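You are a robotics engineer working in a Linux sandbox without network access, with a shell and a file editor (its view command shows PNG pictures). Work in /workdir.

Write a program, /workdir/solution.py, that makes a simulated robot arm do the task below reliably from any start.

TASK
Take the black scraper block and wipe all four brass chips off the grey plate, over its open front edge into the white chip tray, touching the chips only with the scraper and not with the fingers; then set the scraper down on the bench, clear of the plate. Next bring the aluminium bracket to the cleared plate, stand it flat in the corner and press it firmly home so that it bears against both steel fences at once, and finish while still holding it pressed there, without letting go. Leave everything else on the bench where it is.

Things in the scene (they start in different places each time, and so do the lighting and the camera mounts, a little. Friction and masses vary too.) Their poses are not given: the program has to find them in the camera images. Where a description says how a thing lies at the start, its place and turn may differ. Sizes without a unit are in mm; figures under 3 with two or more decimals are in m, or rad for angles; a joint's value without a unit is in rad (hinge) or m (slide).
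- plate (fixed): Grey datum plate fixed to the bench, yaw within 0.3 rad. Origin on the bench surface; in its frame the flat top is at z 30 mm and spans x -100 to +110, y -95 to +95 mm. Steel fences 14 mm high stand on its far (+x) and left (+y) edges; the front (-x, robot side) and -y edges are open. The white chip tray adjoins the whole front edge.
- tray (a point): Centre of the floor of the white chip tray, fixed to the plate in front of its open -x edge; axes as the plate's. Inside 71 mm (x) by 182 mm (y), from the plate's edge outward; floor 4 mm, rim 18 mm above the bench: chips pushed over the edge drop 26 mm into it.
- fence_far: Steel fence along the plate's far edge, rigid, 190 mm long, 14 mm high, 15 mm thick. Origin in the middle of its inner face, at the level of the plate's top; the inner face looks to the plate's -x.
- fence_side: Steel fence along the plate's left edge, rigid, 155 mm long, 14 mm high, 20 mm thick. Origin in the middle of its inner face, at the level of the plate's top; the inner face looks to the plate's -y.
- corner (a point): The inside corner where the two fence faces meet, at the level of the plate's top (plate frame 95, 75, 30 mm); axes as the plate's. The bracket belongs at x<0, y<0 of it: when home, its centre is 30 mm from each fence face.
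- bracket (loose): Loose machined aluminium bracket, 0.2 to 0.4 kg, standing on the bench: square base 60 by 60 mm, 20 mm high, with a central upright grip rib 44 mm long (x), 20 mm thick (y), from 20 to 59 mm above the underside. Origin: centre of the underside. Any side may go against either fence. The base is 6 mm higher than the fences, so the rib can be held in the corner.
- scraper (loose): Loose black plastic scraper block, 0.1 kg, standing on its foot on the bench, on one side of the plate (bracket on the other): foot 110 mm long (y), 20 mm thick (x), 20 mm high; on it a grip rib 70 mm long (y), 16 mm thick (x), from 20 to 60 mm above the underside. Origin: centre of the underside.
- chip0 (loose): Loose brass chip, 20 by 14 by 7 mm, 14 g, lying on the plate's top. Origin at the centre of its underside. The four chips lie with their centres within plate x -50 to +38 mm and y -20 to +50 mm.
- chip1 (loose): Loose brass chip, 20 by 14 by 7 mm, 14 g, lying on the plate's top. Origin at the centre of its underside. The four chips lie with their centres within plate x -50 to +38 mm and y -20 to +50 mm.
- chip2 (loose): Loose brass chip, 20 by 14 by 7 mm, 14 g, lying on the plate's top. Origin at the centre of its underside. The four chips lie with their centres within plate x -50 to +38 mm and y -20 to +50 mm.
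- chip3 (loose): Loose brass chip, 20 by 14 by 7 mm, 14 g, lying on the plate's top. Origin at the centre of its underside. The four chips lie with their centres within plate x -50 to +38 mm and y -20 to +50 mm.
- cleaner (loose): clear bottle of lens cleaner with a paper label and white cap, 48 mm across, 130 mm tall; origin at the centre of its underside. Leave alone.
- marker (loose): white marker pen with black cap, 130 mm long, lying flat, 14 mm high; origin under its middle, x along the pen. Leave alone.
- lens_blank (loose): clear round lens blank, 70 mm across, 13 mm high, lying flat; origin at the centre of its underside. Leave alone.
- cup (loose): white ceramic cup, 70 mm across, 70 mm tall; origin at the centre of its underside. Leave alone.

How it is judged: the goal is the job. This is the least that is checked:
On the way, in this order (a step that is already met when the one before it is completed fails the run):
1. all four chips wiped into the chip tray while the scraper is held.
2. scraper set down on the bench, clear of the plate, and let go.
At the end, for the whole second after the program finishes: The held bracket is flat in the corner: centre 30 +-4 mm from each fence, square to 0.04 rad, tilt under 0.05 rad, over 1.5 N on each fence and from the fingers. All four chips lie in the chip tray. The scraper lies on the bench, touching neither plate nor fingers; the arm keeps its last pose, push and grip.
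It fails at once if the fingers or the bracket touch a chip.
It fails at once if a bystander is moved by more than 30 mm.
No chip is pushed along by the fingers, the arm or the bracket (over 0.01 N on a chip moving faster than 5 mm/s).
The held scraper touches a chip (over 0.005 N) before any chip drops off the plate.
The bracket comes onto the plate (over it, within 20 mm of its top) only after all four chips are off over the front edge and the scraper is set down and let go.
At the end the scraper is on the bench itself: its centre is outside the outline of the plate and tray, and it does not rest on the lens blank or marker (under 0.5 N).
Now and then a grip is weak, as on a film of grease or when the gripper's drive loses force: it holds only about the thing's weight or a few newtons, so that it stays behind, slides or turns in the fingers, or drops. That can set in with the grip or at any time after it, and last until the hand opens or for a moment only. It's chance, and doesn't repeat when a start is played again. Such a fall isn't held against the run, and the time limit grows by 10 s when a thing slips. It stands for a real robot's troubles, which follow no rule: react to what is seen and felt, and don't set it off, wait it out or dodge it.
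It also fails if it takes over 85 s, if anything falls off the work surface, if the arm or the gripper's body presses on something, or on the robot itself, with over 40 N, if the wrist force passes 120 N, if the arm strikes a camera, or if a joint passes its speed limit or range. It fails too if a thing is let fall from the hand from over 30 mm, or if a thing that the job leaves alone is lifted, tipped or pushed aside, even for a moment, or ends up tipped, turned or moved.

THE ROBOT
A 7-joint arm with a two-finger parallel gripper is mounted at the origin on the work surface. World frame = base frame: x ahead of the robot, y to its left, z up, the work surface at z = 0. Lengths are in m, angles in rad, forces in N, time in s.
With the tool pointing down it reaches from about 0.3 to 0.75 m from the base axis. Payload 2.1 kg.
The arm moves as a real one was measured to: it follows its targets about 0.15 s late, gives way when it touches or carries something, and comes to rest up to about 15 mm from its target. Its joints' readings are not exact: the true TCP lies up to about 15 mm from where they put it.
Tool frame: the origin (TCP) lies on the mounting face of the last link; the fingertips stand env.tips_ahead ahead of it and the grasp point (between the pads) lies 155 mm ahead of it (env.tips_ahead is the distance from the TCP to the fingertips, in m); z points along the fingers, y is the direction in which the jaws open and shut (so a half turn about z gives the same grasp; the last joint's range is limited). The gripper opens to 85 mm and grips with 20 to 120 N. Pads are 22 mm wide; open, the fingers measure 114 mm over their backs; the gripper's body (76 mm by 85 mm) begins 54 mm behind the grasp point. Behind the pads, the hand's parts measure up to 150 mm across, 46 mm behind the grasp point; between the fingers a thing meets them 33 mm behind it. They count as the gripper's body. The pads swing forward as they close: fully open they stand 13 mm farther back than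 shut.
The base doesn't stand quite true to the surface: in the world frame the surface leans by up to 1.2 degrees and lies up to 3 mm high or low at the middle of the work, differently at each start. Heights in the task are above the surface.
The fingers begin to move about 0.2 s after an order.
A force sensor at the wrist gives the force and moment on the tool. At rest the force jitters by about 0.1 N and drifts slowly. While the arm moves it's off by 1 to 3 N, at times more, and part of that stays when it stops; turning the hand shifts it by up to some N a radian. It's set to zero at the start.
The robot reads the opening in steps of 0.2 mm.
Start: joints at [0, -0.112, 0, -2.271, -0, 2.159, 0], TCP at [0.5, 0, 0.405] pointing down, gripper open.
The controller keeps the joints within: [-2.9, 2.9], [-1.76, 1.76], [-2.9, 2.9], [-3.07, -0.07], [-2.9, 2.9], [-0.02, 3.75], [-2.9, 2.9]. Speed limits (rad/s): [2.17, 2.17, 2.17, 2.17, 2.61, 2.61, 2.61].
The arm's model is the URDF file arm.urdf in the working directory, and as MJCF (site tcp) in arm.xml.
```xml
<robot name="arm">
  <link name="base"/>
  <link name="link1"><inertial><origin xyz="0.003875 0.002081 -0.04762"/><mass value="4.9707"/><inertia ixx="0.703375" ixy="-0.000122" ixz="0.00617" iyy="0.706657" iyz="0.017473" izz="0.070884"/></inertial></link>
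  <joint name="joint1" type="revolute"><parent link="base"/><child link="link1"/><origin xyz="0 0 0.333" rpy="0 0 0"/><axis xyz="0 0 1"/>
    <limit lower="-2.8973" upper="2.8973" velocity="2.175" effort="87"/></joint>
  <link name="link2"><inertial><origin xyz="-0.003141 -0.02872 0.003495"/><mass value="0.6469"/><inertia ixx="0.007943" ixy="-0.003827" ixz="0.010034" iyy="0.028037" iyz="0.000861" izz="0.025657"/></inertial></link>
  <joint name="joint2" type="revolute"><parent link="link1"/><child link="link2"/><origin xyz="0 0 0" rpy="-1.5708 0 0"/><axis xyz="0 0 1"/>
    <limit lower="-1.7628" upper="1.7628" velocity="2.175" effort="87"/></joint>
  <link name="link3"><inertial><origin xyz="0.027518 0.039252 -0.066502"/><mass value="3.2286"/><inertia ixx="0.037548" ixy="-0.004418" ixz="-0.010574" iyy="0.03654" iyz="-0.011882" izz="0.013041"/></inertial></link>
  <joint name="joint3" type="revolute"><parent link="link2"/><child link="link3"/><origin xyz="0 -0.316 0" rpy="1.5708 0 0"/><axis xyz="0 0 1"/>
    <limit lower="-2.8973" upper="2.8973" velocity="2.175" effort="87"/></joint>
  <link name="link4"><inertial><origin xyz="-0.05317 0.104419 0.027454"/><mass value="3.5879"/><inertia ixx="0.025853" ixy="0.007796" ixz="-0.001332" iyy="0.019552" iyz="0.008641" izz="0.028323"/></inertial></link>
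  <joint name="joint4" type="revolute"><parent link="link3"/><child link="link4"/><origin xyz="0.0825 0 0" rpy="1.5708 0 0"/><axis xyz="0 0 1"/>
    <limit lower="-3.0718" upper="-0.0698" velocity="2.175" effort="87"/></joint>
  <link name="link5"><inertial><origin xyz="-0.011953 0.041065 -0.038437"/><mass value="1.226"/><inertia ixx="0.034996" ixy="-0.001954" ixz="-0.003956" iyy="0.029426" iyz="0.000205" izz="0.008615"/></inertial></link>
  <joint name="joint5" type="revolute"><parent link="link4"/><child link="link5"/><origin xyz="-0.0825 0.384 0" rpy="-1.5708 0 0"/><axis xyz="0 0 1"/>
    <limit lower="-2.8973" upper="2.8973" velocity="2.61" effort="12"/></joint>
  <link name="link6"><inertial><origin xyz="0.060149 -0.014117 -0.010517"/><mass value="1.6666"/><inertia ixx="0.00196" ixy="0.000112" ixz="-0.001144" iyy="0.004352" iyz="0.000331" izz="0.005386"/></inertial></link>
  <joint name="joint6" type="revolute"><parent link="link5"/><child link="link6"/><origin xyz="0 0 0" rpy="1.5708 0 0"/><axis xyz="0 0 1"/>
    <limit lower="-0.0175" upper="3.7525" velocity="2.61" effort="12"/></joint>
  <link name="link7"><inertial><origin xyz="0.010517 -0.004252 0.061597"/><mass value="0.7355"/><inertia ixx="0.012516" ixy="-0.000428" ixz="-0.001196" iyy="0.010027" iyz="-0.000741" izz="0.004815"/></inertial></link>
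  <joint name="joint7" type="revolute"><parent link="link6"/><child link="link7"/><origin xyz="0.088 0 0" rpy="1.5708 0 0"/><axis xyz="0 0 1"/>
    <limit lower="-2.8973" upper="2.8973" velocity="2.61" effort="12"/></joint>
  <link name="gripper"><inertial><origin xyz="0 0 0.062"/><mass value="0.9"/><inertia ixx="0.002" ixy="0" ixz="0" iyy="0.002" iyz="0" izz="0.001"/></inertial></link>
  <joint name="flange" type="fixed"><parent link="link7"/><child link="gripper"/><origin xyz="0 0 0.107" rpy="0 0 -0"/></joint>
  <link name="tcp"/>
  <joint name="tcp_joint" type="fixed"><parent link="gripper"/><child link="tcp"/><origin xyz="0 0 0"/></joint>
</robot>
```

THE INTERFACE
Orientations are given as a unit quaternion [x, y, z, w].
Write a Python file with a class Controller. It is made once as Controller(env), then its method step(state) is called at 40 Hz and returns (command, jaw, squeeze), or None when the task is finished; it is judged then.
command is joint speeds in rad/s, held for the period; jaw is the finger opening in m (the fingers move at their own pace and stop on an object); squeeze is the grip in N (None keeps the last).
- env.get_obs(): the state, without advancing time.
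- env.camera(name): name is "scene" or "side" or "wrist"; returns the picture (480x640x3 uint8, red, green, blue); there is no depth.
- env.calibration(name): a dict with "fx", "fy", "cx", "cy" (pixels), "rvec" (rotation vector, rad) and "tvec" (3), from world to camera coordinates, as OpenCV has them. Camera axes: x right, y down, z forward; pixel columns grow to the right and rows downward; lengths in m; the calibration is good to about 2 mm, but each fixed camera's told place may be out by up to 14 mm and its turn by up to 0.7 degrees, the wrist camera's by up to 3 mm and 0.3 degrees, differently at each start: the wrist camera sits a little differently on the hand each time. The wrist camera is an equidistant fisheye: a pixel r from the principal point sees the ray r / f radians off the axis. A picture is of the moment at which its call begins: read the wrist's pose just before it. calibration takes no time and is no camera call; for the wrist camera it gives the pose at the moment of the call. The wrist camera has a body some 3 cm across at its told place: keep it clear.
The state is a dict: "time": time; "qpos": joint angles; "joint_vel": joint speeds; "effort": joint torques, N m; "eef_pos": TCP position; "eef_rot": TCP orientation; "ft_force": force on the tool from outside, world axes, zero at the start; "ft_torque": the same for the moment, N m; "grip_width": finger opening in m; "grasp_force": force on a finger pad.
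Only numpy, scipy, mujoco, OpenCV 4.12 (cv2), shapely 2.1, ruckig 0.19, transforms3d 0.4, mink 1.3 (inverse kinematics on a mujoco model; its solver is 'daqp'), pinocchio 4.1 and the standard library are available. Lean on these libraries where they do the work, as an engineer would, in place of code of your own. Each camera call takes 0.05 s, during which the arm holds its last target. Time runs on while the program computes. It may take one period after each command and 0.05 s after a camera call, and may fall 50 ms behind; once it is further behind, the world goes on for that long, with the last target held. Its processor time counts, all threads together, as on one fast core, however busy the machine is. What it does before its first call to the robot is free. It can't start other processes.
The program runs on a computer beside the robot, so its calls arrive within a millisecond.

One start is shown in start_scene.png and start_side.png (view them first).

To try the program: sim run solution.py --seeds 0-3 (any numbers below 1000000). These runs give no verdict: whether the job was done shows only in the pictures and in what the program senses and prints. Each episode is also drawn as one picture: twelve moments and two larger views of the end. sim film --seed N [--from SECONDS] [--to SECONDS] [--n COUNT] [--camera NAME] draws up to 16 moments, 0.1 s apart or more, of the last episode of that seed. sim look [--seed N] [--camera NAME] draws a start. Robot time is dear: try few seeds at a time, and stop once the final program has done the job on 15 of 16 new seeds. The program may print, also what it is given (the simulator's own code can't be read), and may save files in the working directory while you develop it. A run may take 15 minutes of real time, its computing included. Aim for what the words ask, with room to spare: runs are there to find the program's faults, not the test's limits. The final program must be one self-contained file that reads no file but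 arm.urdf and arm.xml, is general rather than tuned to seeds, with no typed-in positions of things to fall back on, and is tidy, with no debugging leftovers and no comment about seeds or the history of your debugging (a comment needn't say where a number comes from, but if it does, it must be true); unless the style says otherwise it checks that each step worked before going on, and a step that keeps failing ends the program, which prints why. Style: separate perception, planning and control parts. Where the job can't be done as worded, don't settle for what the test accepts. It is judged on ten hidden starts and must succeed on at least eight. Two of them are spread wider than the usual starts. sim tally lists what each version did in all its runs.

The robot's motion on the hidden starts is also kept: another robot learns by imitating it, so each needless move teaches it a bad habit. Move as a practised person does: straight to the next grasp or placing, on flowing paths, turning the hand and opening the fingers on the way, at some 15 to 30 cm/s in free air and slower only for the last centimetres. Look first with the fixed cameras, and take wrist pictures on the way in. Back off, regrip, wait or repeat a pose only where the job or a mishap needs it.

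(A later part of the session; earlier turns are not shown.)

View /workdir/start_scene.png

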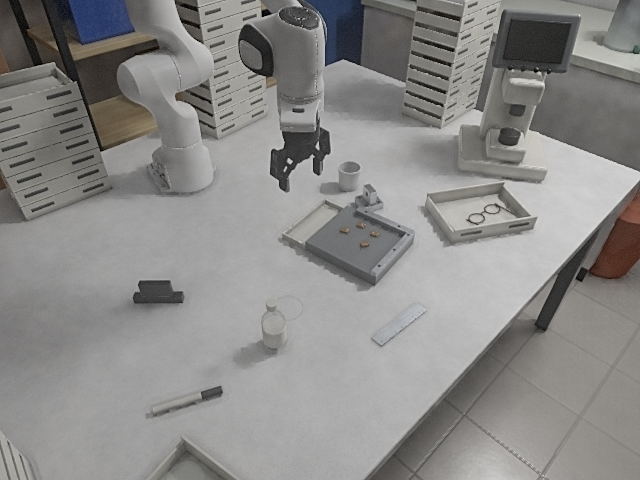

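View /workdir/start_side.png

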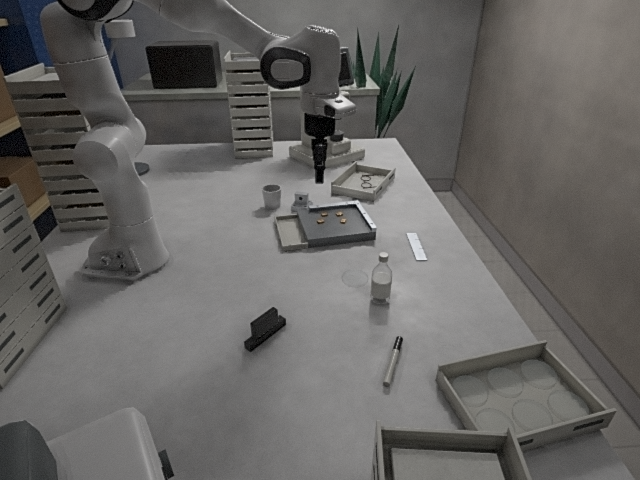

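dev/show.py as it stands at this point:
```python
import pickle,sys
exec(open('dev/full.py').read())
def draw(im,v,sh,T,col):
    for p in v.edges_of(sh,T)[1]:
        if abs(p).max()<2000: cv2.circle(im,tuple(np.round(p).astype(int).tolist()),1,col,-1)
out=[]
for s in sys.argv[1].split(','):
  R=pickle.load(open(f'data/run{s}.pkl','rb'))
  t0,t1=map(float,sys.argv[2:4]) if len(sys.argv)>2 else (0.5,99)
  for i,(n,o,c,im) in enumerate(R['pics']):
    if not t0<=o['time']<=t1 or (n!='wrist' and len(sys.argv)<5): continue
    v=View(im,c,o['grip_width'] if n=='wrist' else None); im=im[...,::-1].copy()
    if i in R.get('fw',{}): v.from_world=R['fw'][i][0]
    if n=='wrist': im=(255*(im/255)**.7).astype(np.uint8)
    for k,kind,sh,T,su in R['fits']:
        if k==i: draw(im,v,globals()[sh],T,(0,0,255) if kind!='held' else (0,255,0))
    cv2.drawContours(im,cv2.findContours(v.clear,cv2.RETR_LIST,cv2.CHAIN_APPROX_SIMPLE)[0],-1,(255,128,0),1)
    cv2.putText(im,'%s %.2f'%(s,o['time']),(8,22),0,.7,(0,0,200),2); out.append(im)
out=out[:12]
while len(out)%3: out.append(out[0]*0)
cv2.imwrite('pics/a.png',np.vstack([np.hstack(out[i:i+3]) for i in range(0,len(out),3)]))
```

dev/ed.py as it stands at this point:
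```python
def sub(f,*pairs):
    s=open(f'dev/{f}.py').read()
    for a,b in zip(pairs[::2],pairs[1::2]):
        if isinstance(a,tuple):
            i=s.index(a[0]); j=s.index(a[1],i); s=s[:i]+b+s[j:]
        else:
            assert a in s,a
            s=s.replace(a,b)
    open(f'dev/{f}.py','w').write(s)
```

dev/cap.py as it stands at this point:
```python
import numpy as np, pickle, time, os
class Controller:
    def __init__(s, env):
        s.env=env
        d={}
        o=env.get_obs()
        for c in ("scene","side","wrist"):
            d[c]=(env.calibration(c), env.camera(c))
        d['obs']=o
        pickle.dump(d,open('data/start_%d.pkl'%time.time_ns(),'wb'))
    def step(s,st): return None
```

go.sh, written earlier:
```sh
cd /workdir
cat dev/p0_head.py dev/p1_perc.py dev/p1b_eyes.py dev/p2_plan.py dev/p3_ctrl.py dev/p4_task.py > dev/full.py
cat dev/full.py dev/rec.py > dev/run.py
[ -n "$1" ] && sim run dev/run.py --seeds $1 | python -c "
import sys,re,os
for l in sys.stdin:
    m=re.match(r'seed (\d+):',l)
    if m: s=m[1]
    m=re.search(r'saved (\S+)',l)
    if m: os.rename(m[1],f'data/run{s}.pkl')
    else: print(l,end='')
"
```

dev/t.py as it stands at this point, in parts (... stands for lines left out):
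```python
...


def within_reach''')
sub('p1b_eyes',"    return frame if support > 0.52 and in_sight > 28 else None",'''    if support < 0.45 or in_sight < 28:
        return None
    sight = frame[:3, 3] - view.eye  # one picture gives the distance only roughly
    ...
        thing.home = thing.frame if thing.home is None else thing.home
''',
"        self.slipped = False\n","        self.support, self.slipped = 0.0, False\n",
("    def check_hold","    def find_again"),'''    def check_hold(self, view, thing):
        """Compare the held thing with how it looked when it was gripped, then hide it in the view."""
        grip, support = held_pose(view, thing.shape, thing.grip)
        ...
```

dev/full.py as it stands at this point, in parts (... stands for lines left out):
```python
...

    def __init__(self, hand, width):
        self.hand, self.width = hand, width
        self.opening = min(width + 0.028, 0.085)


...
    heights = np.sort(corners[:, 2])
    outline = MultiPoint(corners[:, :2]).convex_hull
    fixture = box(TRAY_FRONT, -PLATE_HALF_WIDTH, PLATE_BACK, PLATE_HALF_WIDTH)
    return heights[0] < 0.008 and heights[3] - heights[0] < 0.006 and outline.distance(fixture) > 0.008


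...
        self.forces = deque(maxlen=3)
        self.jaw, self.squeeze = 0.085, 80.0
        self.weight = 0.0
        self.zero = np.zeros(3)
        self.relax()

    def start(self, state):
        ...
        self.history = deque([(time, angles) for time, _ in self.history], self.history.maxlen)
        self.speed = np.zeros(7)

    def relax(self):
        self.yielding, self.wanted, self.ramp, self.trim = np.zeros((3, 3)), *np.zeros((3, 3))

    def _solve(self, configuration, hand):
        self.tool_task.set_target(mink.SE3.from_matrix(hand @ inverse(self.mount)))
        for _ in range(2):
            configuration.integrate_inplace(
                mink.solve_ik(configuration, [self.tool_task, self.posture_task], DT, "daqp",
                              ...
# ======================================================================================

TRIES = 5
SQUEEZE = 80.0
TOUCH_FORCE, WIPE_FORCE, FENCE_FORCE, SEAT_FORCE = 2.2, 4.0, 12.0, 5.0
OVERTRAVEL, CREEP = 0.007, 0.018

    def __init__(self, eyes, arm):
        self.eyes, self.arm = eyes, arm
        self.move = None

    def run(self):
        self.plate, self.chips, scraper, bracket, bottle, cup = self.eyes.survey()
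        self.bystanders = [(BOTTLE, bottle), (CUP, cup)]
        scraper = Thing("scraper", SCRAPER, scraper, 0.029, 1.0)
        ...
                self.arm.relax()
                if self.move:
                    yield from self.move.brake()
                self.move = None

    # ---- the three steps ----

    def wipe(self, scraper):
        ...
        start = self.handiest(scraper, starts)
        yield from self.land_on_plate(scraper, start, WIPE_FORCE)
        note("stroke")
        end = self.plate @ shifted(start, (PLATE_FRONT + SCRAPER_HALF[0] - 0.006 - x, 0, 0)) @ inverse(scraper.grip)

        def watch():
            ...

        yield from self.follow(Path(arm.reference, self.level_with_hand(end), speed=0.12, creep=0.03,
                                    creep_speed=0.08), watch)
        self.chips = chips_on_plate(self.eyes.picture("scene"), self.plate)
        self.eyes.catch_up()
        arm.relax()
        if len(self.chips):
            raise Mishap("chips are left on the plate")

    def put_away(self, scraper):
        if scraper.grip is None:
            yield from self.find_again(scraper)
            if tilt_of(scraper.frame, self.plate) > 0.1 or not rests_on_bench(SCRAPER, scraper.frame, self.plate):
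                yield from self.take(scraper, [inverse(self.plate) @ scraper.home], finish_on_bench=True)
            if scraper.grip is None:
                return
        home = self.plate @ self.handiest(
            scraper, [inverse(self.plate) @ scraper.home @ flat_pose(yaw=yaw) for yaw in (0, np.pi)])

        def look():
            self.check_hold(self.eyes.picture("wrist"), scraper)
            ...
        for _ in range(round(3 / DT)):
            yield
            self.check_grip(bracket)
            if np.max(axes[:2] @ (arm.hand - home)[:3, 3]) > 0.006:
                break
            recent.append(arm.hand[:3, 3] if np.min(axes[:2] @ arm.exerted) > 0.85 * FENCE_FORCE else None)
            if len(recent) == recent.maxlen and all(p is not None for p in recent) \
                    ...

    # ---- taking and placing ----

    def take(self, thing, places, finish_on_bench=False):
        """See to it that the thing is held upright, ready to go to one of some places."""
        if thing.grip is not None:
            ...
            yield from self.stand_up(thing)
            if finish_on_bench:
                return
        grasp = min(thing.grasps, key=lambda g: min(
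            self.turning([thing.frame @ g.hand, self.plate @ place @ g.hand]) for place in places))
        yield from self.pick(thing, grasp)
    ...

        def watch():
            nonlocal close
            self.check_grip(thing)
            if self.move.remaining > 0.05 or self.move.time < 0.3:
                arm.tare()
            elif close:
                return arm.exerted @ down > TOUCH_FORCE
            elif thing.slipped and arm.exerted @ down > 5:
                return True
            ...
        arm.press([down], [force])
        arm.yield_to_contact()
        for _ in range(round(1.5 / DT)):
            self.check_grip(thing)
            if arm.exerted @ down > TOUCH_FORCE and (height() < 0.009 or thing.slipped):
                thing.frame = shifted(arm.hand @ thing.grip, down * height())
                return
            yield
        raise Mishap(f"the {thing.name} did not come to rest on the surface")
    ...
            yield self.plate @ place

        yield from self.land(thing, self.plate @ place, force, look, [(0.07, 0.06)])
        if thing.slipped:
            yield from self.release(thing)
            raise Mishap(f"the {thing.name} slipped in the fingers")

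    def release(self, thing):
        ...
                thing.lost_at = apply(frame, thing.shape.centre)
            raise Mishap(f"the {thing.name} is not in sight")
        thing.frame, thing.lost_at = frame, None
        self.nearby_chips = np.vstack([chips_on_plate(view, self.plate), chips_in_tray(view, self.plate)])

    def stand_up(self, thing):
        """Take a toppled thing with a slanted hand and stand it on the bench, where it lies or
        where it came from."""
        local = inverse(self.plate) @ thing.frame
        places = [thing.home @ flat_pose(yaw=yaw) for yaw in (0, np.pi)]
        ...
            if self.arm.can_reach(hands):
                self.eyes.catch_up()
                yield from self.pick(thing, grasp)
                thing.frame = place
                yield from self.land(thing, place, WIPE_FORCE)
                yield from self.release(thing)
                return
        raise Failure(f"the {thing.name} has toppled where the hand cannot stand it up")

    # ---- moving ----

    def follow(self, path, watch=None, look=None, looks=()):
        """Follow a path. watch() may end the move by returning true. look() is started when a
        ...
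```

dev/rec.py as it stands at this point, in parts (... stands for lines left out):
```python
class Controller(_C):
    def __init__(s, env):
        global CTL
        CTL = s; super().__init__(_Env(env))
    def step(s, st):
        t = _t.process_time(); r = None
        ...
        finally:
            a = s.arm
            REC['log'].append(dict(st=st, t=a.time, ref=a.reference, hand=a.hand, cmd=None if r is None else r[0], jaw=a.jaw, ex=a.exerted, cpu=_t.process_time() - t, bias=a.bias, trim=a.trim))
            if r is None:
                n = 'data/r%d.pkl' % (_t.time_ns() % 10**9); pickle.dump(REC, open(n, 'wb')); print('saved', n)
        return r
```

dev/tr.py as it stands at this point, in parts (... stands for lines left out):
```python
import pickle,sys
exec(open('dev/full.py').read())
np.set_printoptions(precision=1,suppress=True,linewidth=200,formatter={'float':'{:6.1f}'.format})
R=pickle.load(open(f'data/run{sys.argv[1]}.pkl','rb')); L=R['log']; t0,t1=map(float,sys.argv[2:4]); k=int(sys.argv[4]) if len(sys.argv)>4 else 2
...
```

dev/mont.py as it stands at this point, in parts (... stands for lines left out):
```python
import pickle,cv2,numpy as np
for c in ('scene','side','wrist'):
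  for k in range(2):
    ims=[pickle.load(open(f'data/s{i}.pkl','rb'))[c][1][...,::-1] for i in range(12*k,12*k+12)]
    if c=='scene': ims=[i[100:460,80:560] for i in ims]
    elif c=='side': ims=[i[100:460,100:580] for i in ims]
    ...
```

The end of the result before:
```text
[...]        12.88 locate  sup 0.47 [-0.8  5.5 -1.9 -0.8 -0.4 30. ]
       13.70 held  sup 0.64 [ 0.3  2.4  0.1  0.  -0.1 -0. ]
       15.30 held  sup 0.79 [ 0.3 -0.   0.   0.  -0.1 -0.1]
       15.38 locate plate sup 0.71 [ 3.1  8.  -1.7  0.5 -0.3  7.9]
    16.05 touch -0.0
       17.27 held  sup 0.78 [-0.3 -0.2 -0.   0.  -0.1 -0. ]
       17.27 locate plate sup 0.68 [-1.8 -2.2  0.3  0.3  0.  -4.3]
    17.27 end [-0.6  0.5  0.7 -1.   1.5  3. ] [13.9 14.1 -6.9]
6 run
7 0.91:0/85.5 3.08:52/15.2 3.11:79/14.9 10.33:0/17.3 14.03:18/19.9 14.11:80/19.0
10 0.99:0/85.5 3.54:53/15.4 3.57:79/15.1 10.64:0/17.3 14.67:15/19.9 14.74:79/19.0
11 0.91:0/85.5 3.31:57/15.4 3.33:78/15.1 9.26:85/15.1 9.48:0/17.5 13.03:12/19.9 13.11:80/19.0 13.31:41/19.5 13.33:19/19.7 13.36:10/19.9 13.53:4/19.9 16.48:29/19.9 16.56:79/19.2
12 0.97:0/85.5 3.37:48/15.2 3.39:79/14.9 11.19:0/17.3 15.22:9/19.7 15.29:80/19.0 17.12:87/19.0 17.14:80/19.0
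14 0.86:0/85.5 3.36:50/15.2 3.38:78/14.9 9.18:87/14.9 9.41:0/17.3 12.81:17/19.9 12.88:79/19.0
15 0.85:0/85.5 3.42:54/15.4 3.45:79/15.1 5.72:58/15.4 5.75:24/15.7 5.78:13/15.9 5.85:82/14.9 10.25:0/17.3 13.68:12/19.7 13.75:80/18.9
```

```bash
cd /workdir; python dev/tr.py 11 13.1 14.2 2; python dev/show.py 15,11 4.5 15.3; sim film --seed 11 --from 13.1 --to 14.6 --n 8 --camera side
```

View /workdir/pics/a.png

```text
13.11 z  48 v   4 [   0.3    0.2    1.3    0.3    0.6    1.9] F [   1.9   -0.6    0.2] w 19.0 g 80 cpu 12 carry
13.16 z  48 v   0 [   0.3    0.3    1.2    0.6    0.6    2.0] F [  -0.1    0.3    3.3] w 19.0 g 80 cpu 1
13.21 z  48 v   2 [   0.3    0.2    1.1    0.5    0.5    2.0] F [   0.2    0.6    2.0] w 19.0 g 80 cpu 1
13.26 z  49 v   8 [   0.4    0.1    1.2    0.4    0.1    1.9] F [   0.1    0.1   -1.8] w 19.0 g 80 cpu 1
13.31 z  49 v  19 [   0.6   -0.0    0.6    0.3   -0.5    1.7] F [   0.1    0.3   -2.6] w 19.5 g 41 cpu 1
13.36 z  51 v  58 [   1.3   -0.3   -0.2   -0.4   -3.0    1.7] F [   0.4    1.1   -2.4] w 19.9 g 10 cpu 1
13.41 z  55 v 105 [   2.7   -0.6   -0.8   -1.6   -7.4    1.7] F [   0.4    0.1   -2.6] w 19.9 g 7 cpu 1
13.46 z  61 v 150 [   3.6   -0.8   -1.1   -2.3   -9.9    1.8] F [   0.2    0.5   -2.4] w 19.9 g 6 cpu 1
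13.51 z  69 v 186 [   4.0   -0.9   -1.2   -2.4  -10.5    2.0] F [  -0.4   -1.1   -0.5] w 19.9 g 4 cpu 1
13.56 z  79 v 203 [   4.3   -0.6   -1.0   -2.1  -10.5    2.5] F [   0.0   -2.9    0.9] w 19.9 g 3 cpu 1
13.61 z  89 v 202 [   4.3   -0.6   -0.5   -0.9  -10.3    2.3] F [  -0.2   -0.7    0.4] w 14.5 g 0 cpu 2 mishap
13.66 z  98 v 200 [   3.8   -0.6    0.2    1.1   -9.3    1.1] F [   0.3   -3.0    0.9] w 6.4 g 0 cpu 1 mishap
13.71 z 106 v 199 [   3.0   -0.5    0.8    2.8   -7.7   -0.6] F [  -0.0   -2.3    1.5] w 0.3 g 0 cpu 1
13.76 z 112 v 181 [   1.6   -0.7    0.4    4.2   -4.9   -2.6] F [  -0.5    0.7    2.6] w 0.0 g 0 cpu 1
13.81 z 114 v 146 [   0.3   -0.7   -0.5    4.8   -2.3   -4.0] F [  -0.7    1.5    2.2] w 0.0 g 0 cpu 0
13.86 z 116 v 103 [  -0.6   -0.4   -1.6    4.9   -0.4   -4.9] F [   0.9    1.5    0.5] w 5.9 g 0 cpu 3 find
13.91 z 116 v  52 [  -1.2    0.0   -2.5    4.9    0.7   -5.1] F [   1.5    1.7    0.4] w 13.3 g 0 cpu 1 find
13.96 z 115 v  16 [  -1.3    0.8   -2.9    5.0    1.4   -4.6] F [   0.6    0.2   -0.9] w 20.8 g 0 cpu 1
14.01 z 116 v  16 [  -1.1    1.2   -2.9    4.9    1.0   -3.9] F [   0.2    0.4   -0.2] w 28.4 g 0 cpu 2
14.06 z 117 v  39 [  -0.9    1.4   -2.6    4.7    0.0   -3.4] F [   0.1    0.3   -0.5] w 35.8 g 0 cpu 2
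14.11 z 120 v  77 [  -0.9    1.5   -2.3    4.4   -0.6   -3.2] F [  -0.2    0.6   -1.3] w 43.3 g 0 cpu 1
14.16 z 125 v 122 [  -1.0    1.4   -1.8    4.0   -1.0   -3.3] F [  -0.4   -0.4   -2.1] w 50.7 g 0 cpu 2
picture: /workdir/pics/part_0_11.png
```

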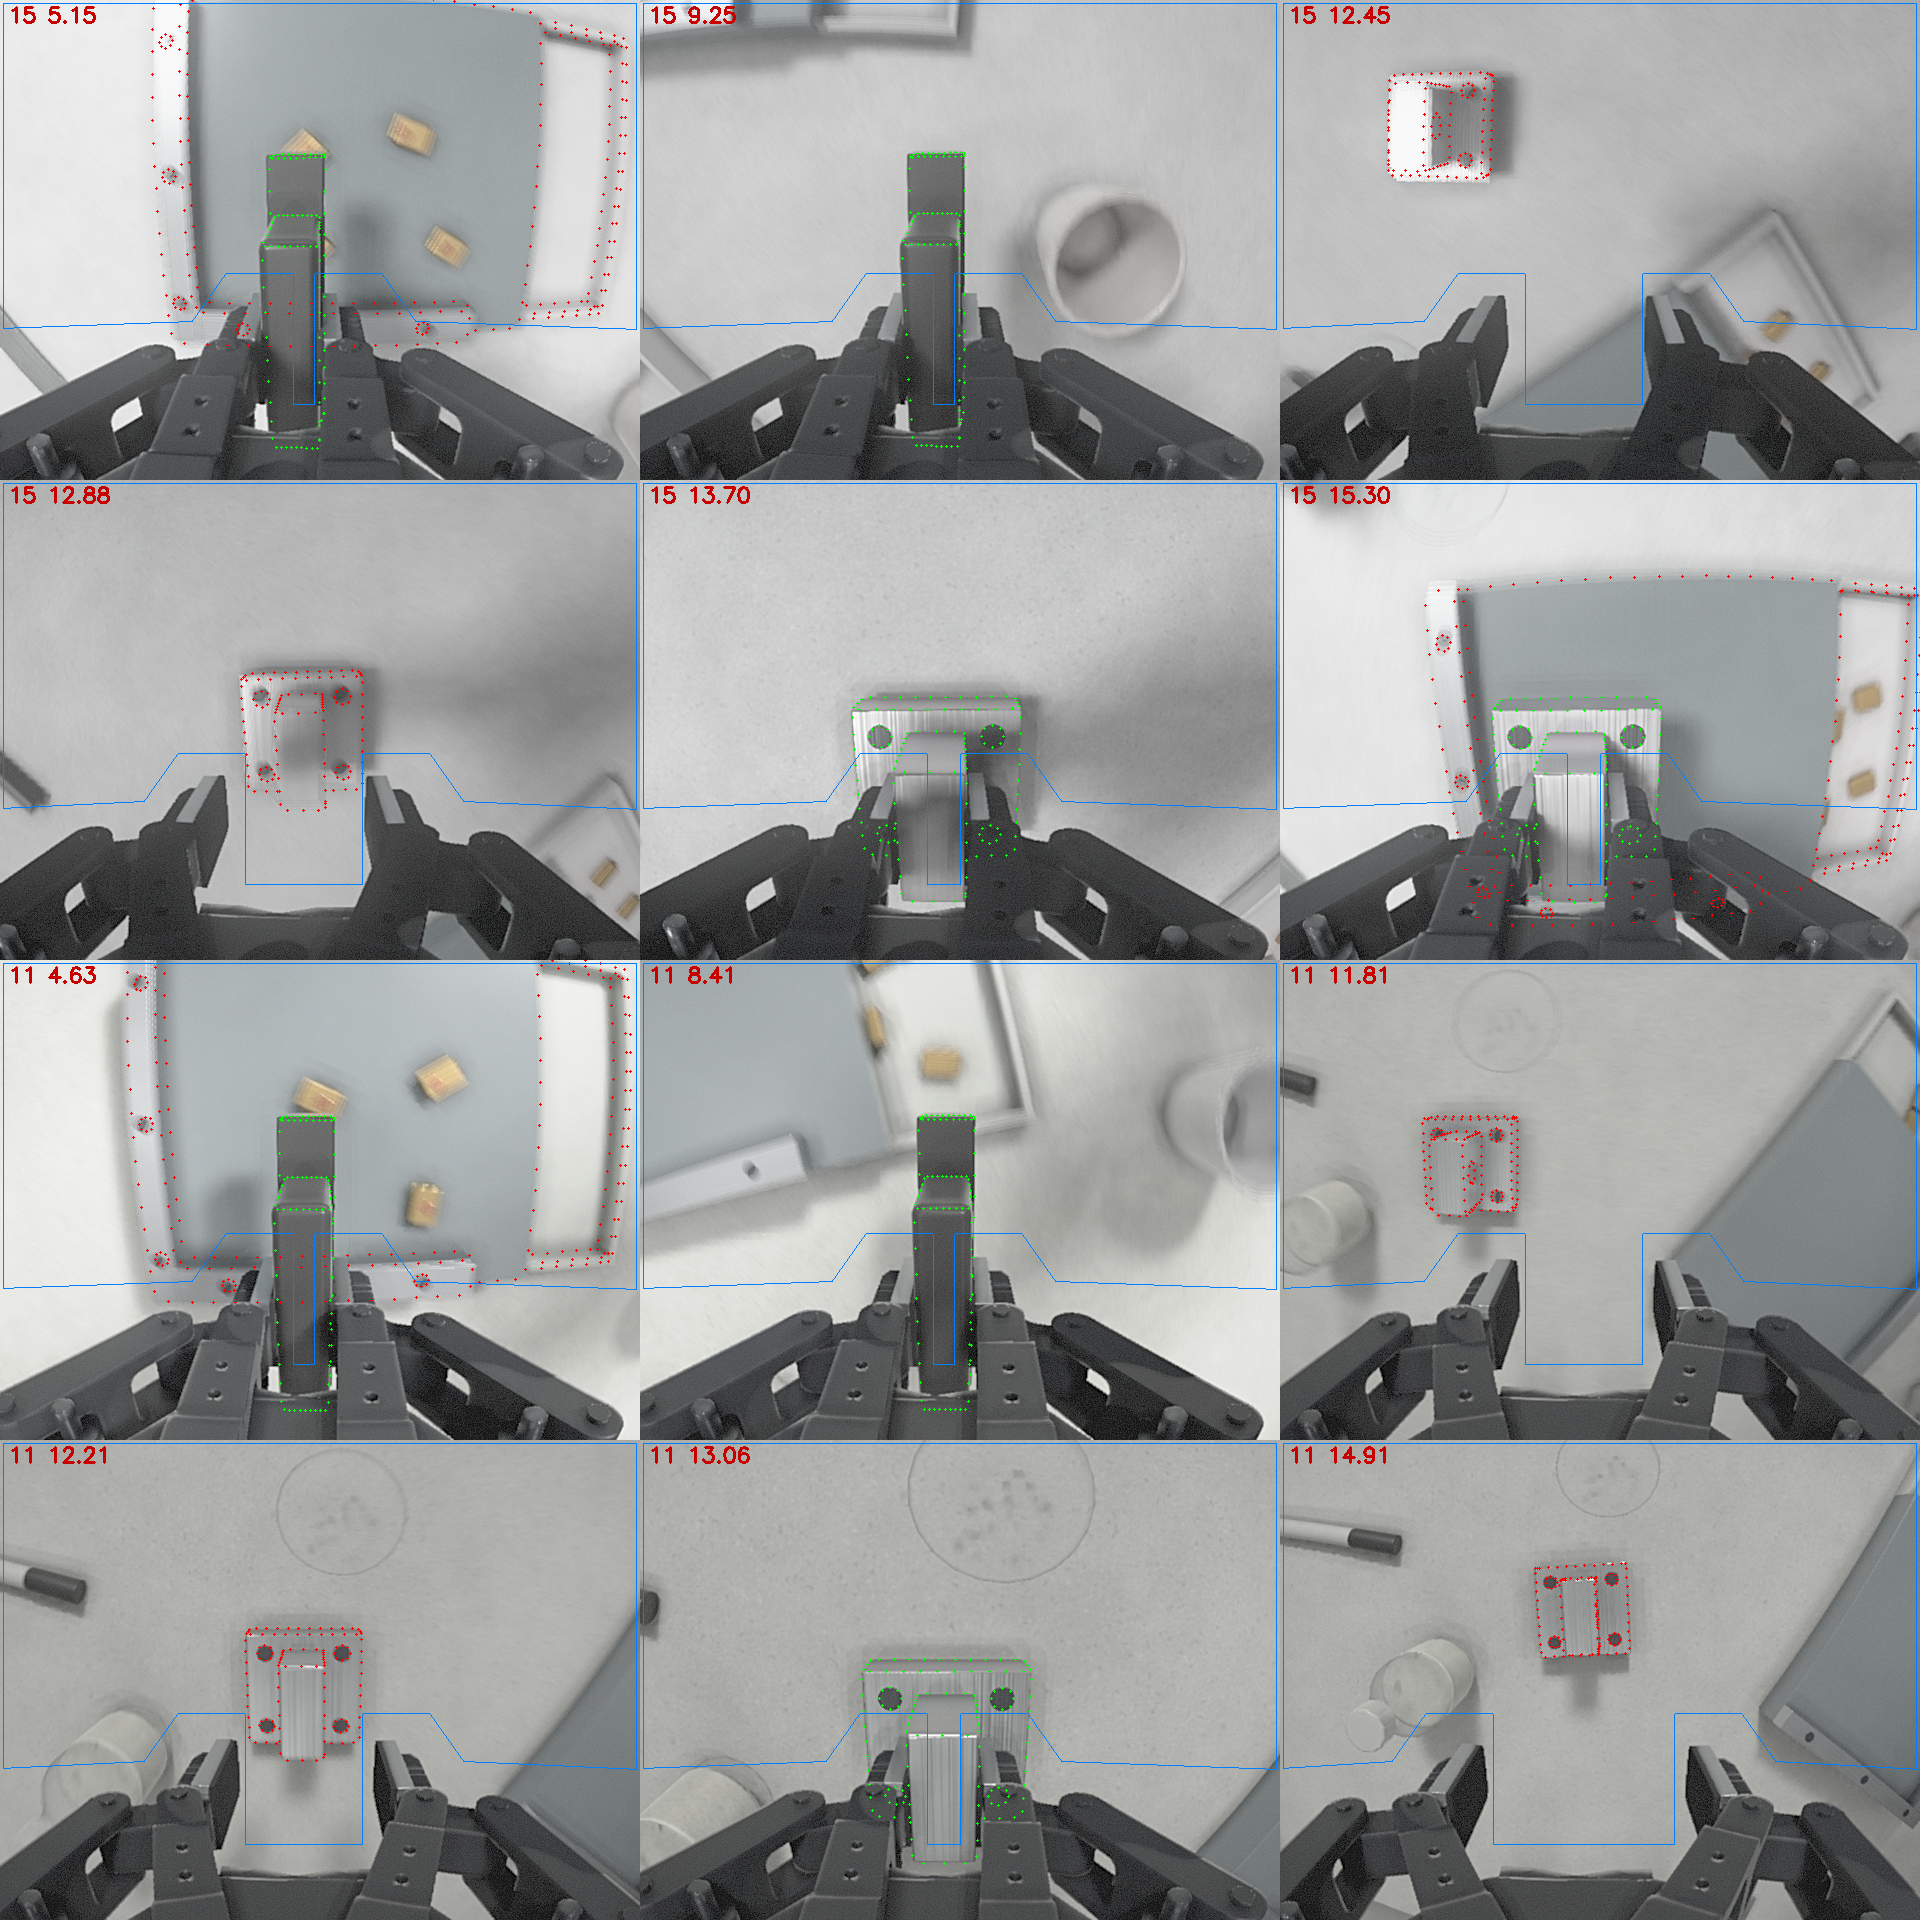

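```bash
cd /workdir; cat > dev/t.py <<'E'
from ed import sub
sub('p1b_eyes',"if support < 0.45 or in_sight < 28:","if support < (0.35 if shape is PLATE else 0.42) or in_sight < 28:")
sub('p2_plan',"width + 0.028, 0.085","width + 0.024, 0.085","heights[0] < 0.008 and","heights[0] < 0.012 and")
sub('p3_ctrl',('    def relax(self):','    def _solve'),'''    def relax(self):
        """Go back to holding positions, and let the force fade."""
        self.ramp = self.ramp + self.trim
        self.yielding, self.wanted, self.trim = np.zeros((3, 3)), np.zeros(3), np.zeros(3)

''',"        self.zero = np.zeros(3)\n","        self.zero, self.ramp, self.trim = np.zeros((3, 3))\n")
sub('p4_task',"SCRAPER_HALF[0] - 0.006 - x","SCRAPER_HALF[0] - 0.003 - x",
'''        self.chips = chips_on_plate(self.eyes.picture("scene"), self.plate)
''','''        scraper.frame = arm.reference @ scraper.grip
        self.chips = chips_on_plate(self.eyes.picture("scene"), self.plate)
''',
("        if scraper.grip is None:\n            yield from self.find_again","        home = self.plate @"),'''        yield from self.find_again(scraper)
        if scraper.grip is None:
            if self.toppled(scraper):
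                yield from self.stand_up(scraper)
            if rests_on_bench(SCRAPER, scraper.frame, self.plate):
                return
        yield from self.take(scraper, [inverse(self.plate) @ scraper.home])
''',
("    def take(self","        grasp = min(thing.grasps"),'''    def take(self, thing, places):
        """See to it that the thing is held firmly and upright, ready to go to one of some places."""
        if thing.grip is not None:
            if thing.grasp in thing.grasps and not thing.slipped:
                return
            yield from self.put_back(thing)
        yield from self.find_again(thing)
        if self.toppled(thing):
            yield from self.stand_up(thing)
        if self.toppled(thing):
            raise Failure(f"the {thing.name} has toppled where the hand cannot stand it up")
''',
'''        raise Failure(f"the {thing.name} has toppled where the hand cannot stand it up")

    # ---- moving''','''
    # ---- moving''',
"                thing.frame = place\n","",
"where it lies or\n        where it came from.","where it lies or\n        where it came from, if there is room for that.",
'''            self.check_grip(thing)
            if self.move.remaining > 0.05''','''            self.check_grip(thing)
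            if arm.state["grasp_force"] < FAILING_GRIP and np.linalg.norm((arm.hand - thing.frame)[:2, 3]) < 0.07:
                thing.slipped = True
                raise Mishap(f"the grip on the {thing.name} gave way")
            if self.move.remaining > 0.05''',
"SQUEEZE = 80.0","SQUEEZE, WEAK_GRIP, FAILING_GRIP = 80.0, 45.0, 20.0",
'''        if thing.slipped:
            yield from self.release(thing)
''','''        if thing.slipped or self.arm.state["grasp_force"] < FAILING_GRIP:
            yield from self.release(thing)
''',
"[:3, 3]) > 0.006:\n                break","[:3, 3]) > 0.007 or arm.state[\"grasp_force\"] < WEAK_GRIP:\n                break",
"    def check_hold",'''    def put_back(self, thing):
        """Return a badly held thing to where it was taken from, and let go of it."""
        arm, up = self.arm, self.plate[:3, 2]
        goal = thing.frame @ inverse(thing.grip)
        gap = (arm.reference - goal)[:3, 3]
        corners = [goal[:3, 3] + up * (gap @ up)] if np.linalg.norm(gap[:2]) > 0.01 and gap @ up > 0.02 else []

        def watch():
            self.check_grip(thing)
            if self.move.time < 0.1:
                arm.tare()
            return arm.exerted @ -up > 7

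        if np.linalg.norm(gap) > 0.002:
            yield from self.follow(Path(arm.reference, goal, corners, 0.15, creep=0.004), watch)
        yield from self.release(thing)

    def toppled(self, thing):
        return tilt_of(thing.frame, self.plate) > 0.6

    def check_hold''',
"        self.move = None\n\n    def run","        self.move = None\n        self.plate = self.chips = self.nearby_chips = self.bystanders = None\n\n    def run",
"        self.nearby_chips = np.vstack([chips_on_plate(view, self.plate), chips_in_tray(view, self.plate)])",
"        on_plate = chips_on_plate(view, self.plate)\n        self.chips = np.vstack([self.chips, on_plate])\n        self.nearby_chips = np.vstack([on_plate, chips_in_tray(view, self.plate)])")
sub('rec',"            if r is None:\n","            if r is None:\n                for c in ('scene','side'): s.e.camera(c)\n","CTL = s; super().__init__(_Env(env))","CTL = s; s.e = _Env(env); super().__init__(s.e)")
E
python dev/t.py; bash dev/go.sh; for s in $(seq 100 131); do sim run dev/cap.py --seeds $s >/dev/null; mv data/start_*.pkl data/s$s.pkl; done
cat > dev/tsur.py <<'E'
import pickle,time
exec(open('dev/full.py').read())
np.set_printoptions(precision=3,suppress=True,linewidth=200)
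class Env:
    def __init__(s,d): s.d=d
    def get_obs(s): return s.d['obs']
    def calibration(s,n): return s.d[n][0]
    def camera(s,n): return s.d[n][1]
out=[]
for i in list(range(24))+list(range(100,132)):
    d=pickle.load(open(f'data/s{i}.pkl','rb')); a=Arm(); a.start(d['obs']); e=Eyes(Env(d),a); t=time.process_time()
    try: P,ch,sc,br,bo,cu=e.survey()
    except Failure as f: print(i,f); continue
    t=time.process_time()-t; by=[(BOTTLE,bo),(CUP,cu)]
    cl=[[hand_clearance(T@g.hand,g,P,by,[]) for g in upright_grasps(sh,.028)] for sh,T in((SCRAPER,sc),(BRACKET,br))]
    v=[e.picture(n) for n in('scene','side')]
    print(i,'%.2f'%t,'%.3f'%yaw_of(a.mount),P[:2,3],sc[:2,3],br[:2,3],bo[:2,3],cu[:2,3],np.ravel(cl),len(ch),[len(spilled_chips(x,P)) for x in v],len(chips_on_plate(v[0],P)))
    if i>=100:
        row=[]
        for sh,T in zip((SCRAPER,BRACKET,BOTTLE,CUP),(sc,br,bo,cu)):
            im=cv2.resize(v[0].image[...,::-1],None,fx=2,fy=2)
            for p in v[0].edges_of(sh,T)[1]: cv2.circle(im,tuple(np.round(p*2+.5).astype(int).tolist()),0,(0,0,255),-1)
            row.append(cv2.getRectSubPix(im,(116,116),tuple(v[0].project(apply(T,sh.centre))*2)))
        out.append(np.hstack(row))
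cv2.imwrite('pics/a.png',np.vstack([np.hstack(out[i:i+4]) for i in range(0,len(out)-3,4)]))
E
python dev/tsur.py
```

View /workdir/pics/a.png

```text
0 0.81 0.042 [0.574 0.098] [ 0.514 -0.177] [0.432 0.456] [ 0.735 -0.259] [0.328 0.333] [0.027 0.027 0.03  0.03 ] 4 [0, 0] 4
1 0.85 0.038 [0.558 0.116] [ 0.599 -0.28 ] [0.519 0.469] [ 0.724 -0.248] [0.357 0.314] [0.027 0.027 0.029 0.029] 4 [0, 0] 4
2 0.82 0.021 [0.564 0.146] [ 0.5   -0.233] [0.614 0.319] [ 0.688 -0.286] [0.308 0.27 ] [0.025 0.025 0.029 0.029] 4 [0, 0] 4
3 0.94 0.024 [0.611 0.094] [ 0.622 -0.373] [0.48  0.484] [ 0.666 -0.245] [0.367 0.246] [0.024 0.028 0.028 0.028] 3 [0, 0] 4
4 0.79 0.032 [0.549 0.132] [ 0.476 -0.377] [0.472 0.468] [ 0.705 -0.273] [0.331 0.281] [0.027 0.027 0.029 0.029] 4 [0, 0] 4
5 0.84 0.020 [0.578 0.019] [0.352 0.417] [ 0.422 -0.167] [ 0.669 -0.206] [0.358 0.291] [0.032 0.032 0.027 0.027] 4 [0, 0] 4
6 0.79 0.029 [ 0.598 -0.026] [0.54  0.467] [ 0.634 -0.207] [ 0.738 -0.182] [0.369 0.315] [0.029 0.029 0.025 0.012] 4 [0, 0] 4
7 0.79 0.039 [0.534 0.182] [ 0.459 -0.177] [0.574 0.404] [ 0.712 -0.253] [0.298 0.274] [0.026 0.026 0.029 0.029] 4 [0, 0] 4
8 0.71 0.027 [ 0.563 -0.003] [0.485 0.318] [ 0.483 -0.239] [ 0.729 -0.213] [0.331 0.318] [0.027 0.027 0.029 0.029] 4 [0, 0] 4
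9 0.79 0.031 [0.614 0.073] [0.406 0.302] [ 0.509 -0.392] [ 0.681 -0.245] [0.309 0.323] [0.028 0.028 0.029 0.029] 3 [0, 0] 3
10 0.84 0.035 [0.56  0.033] [ 0.422 -0.283] [0.486 0.405] [ 0.724 -0.294] [0.332 0.253] [0.027 0.027 0.03  0.03 ] 4 [0, 0] 4
11 0.75 0.019 [0.568 0.098] [0.491 0.307] [ 0.616 -0.172] [ 0.687 -0.255] [0.326 0.287] [0.028 0.028 0.023 0.023] 3 [0, 0] 4
12 0.84 0.018 [0.505 0.197] [ 0.438 -0.265] [0.568 0.407] [ 0.654 -0.255] [0.271 0.323] [0.029 0.029 0.028 0.028] 4 [0, 0] 4
13 0.88 0.037 [0.569 0.203] [ 0.499 -0.194] [0.381 0.467] [ 0.7   -0.252] [0.304 0.306] [0.029 0.029 0.029 0.029] 3 [0, 0] 3
14 0.77 0.001 [0.581 0.067] [0.598 0.292] [ 0.428 -0.196] [ 0.703 -0.217] [0.303 0.232] [0.028 0.028 0.027 0.027] 4 [0, 0] 4
15 0.73 0.035 [0.562 0.024] [0.444 0.315] [ 0.446 -0.207] [ 0.709 -0.232] [0.367 0.293] [0.002 0.002 0.027 0.027] 4 [0, 0] 4
16 0.95 0.026 [0.579 0.116] [ 0.361 -0.333] [0.468 0.396] [ 0.671 -0.225] [0.373 0.278] [0.027 0.027 0.029 0.029] 3 [0, 0] 4
17 0.83 0.021 [0.558 0.062] [0.442 0.401] [ 0.459 -0.388] [ 0.7   -0.244] [0.357 0.288] [0.03  0.03  0.025 0.025] 4 [0, 0] 3
18 0.75 0.021 [0.587 0.052] [0.567 0.362] [ 0.504 -0.245] [ 0.71  -0.224] [0.299 0.266] [0.028 0.028 0.027 0.027] 4 [0, 0] 4
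19 0.64 0.016 [ 0.579 -0.022] [0.512 0.482] [ 0.477 -0.199] [ 0.724 -0.253] [0.363 0.245] [0.03  0.03  0.027 0.027] 4 [0, 0] 4
20 0.63 0.030 [0.568 0.096] [0.557 0.302] [ 0.456 -0.283] [ 0.71  -0.233] [0.335 0.265] [0.028 0.028 0.028 0.028] 4 [0, 0] 4
21 0.71 0.039 [0.55  0.159] [0.477 0.426] [ 0.565 -0.317] [ 0.722 -0.236] [0.325 0.275] [0.028 0.028 0.027 0.027] 4 [0, 0] 4
22 0.71 0.041 [0.607 0.107] [0.607 0.351] [ 0.46  -0.282] [ 0.731 -0.25 ] [0.315 0.283] [0.029 0.029 0.027 0.027] 4 [0, 0] 4
23 0.68 0.036 [0.517 0.183] [ 0.594 -0.323] [0.461 0.377] [ 0.713 -0.201] [0.277 0.247] [0.029 0.029 0.027 0.027] 4 [0, 0] 4
100 0.76 0.030 [0.595 0.107] [0.556 0.438] [ 0.505 -0.353] [ 0.711 -0.24 ] [0.343 0.312] [0.028 0.028 0.028 0.028] 3 [0, 0] 4
101 0.86 0.004 [0.603 0.043] [ 0.65  -0.206] [0.462 0.439] [ 0.725 -0.272] [0.31  0.305] [0.011 0.019 0.027 0.027] 4 [0, 0] 4
102 0.88 0.028 [ 0.622 -0.036] [ 0.582 -0.365] [0.549 0.326] [ 0.722 -0.206] [ 0.725 -0.2  ] [0.027 0.027 0.029 0.029] 4 [0, 0] 4
103 0.75 0.029 [ 0.57  -0.047] [0.591 0.251] [ 0.617 -0.379] [ 0.67  -0.263] [0.319 0.282] [0.029 0.029 0.026 0.026] 4 [0, 0] 4
104 0.71 0.033 [0.566 0.144] [0.542 0.395] [ 0.627 -0.184] [ 0.73  -0.235] [0.306 0.279] [0.028 0.028 0.028 0.028] 4 [0, 0] 4
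105 0.84 0.050 [0.533 0.188] [ 0.55  -0.404] [0.416 0.384] [ 0.661 -0.251] [0.299 0.323] [0.031 0.031 0.027 0.027] 4 [0, 0] 4
106 0.79 0.026 [0.567 0.025] [0.591 0.34 ] [ 0.396 -0.312] [ 0.708 -0.256] [0.34  0.302] [0.028 0.028 0.028 0.028] 4 [0, 0] 4
107 0.84 0.030 [ 0.613 -0.016] [ 0.45  -0.333] [0.549 0.297] [ 0.73 -0.26] [0.309 0.239] [0.029 0.029 0.028 0.028] 4 [0, 0] 4
108 0.78 0.022 [0.607 0.023] [ 0.457 -0.326] [0.455 0.243] [ 0.686 -0.245] [0.329 0.244] [0.024 0.024 0.029 0.029] 4 [0, 0] 4
109 0.66 0.030 [ 0.585 -0.024] [0.409 0.32 ] [ 0.425 -0.184] [ 0.716 -0.274] [0.316 0.288] [0.011 0.011 0.028 0.028] 4 [0, 0] 4
110 0.67 0.023 [0.599 0.074] [0.514 0.36 ] [ 0.404 -0.241] [ 0.733 -0.252] [0.328 0.27 ] [0.027 0.027 0.026 0.026] 3 [0, 0] 4
111 0.71 0.023 [0.607 0.07 ] [0.577 0.373] [ 0.511 -0.413] [ 0.701 -0.208] [0.311 0.306] [0.027 0.027 0.029 0.029] 3 [0, 0] 4
112 0.74 0.029 [0.593 0.048] [0.572 0.334] [ 0.495 -0.297] [ 0.738 -0.228] [0.323 0.298] [0.028 0.028 0.027 0.027] 4 [0, 0] 4
113 0.86 0.012 [0.586 0.039] [ 0.443 -0.27 ] [0.378 0.306] [ 0.693 -0.262] [0.273 0.33 ] [0.027 0.027 0.028 0.028] 4 [0, 0] 4
114 0.69 0.025 [0.604 0.024] [0.453 0.287] [ 0.591 -0.217] [ 0.699 -0.189] [0.305 0.245] [0.029 0.029 0.028 0.028] 4 [0, 0] 4
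115 0.86 0.020 [0.582 0.169] [ 0.555 -0.221] [0.491 0.473] [ 0.738 -0.212] [0.323 0.245] [0.026 0.026 0.029 0.029] 4 [0, 0] 3
116 0.79 0.024 [0.601 0.071] [ 0.568 -0.392] [0.558 0.401] [ 0.717 -0.199] [0.342 0.279] [0.028 0.028 0.028 0.028] 3 [0, 0] 4
117 0.84 0.033 [ 0.572 -0.047] [ 0.397 -0.365] [0.57  0.289] [ 0.725 -0.264] [0.334 0.318] [0.027 0.027 0.029 0.029] 4 [0, 0] 4
118 0.79 0.027 [0.563 0.176] [ 0.432 -0.213] [0.592 0.404] [ 0.659 -0.24 ] [0.312 0.279] [0.026 0.026 0.029 0.029] 4 [0, 0] 4
119 0.73 0.030 [0.589 0.097] [0.455 0.369] [ 0.529 -0.13 ] [ 0.69  -0.257] [0.324 0.282] [0.03  0.03  0.027 0.027] 3 [0, 0] 4
120 0.69 0.022 [ 0.58  -0.102] [0.487 0.355] [ 0.435 -0.326] [ 0.689 -0.27 ] [0.358 0.244] [0.027 0.027 0.028 0.028] 4 [0, 0] 4
121 0.94 0.036 [0.565 0.098] [ 0.432 -0.357] [0.459 0.46 ] [ 0.664 -0.252] [0.31  0.258] [0.027 0.027 0.029 0.029] 4 [0, 0] 4
122 0.74 0.029 [0.571 0.083] [0.614 0.358] [ 0.425 -0.235] [ 0.671 -0.21 ] [0.36  0.285] [0.029 0.029 0.027 0.027] 3 [0, 0] 4
123 0.87 0.043 [ 0.557 -0.099] [ 0.549 -0.351] [0.489 0.455] [ 0.708 -0.191] [0.314 0.321] [0.029 0.029 0.026 0.026] 4 [0, 0] 4
124 0.73 0.037 [0.568 0.052] [0.484 0.346] [ 0.59  -0.225] [ 0.672 -0.272] [0.329 0.321] [0.029 0.029 0.003 0.013] 4 [0, 0] 4
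125 0.84 0.031 [0.556 0.06 ] [ 0.451 -0.299] [0.364 0.415] [ 0.714 -0.208] [0.32 0.3 ] [0.027 0.027 0.029 0.029] 4 [0, 0] 4
126 0.74 0.025 [0.61  0.065] [0.398 0.43 ] [ 0.583 -0.241] [ 0.72 -0.24] [0.33  0.267] [0.026 0.026 0.028 0.029] 3 [0, 0] 4
127 0.71 0.030 [ 0.593 -0.086] [0.566 0.365] [ 0.475 -0.293] [ 0.733 -0.215] [0.305 0.284] [0.03  0.03  0.027 0.027] 4 [0, 0] 4
128 0.74 0.025 [0.587 0.087] [0.387 0.325] [ 0.496 -0.397] [ 0.664 -0.214] [0.316 0.319] [0.    0.    0.028 0.028] 3 [0, 0] 4
129 0.90 0.020 [0.597 0.124] [ 0.451 -0.202] [0.527 0.391] [ 0.649 -0.266] [0.36  0.245] [0.027 0.027 0.029 0.029] 3 [0, 0] 2
130 0.73 0.036 [ 0.611 -0.042] [0.441 0.362] [ 0.59  -0.336] [ 0.737 -0.249] [0.319 0.284] [0.029 0.029 0.027 0.027] 4 [0, 0] 4
131 0.67 0.030 [ 0.599 -0.053] [0.42  0.457] [ 0.473 -0.275] [ 0.695 -0.253] [0.377 0.274] [0.029 0.029 0.028 0.028] 4 [0, 0] 4
```

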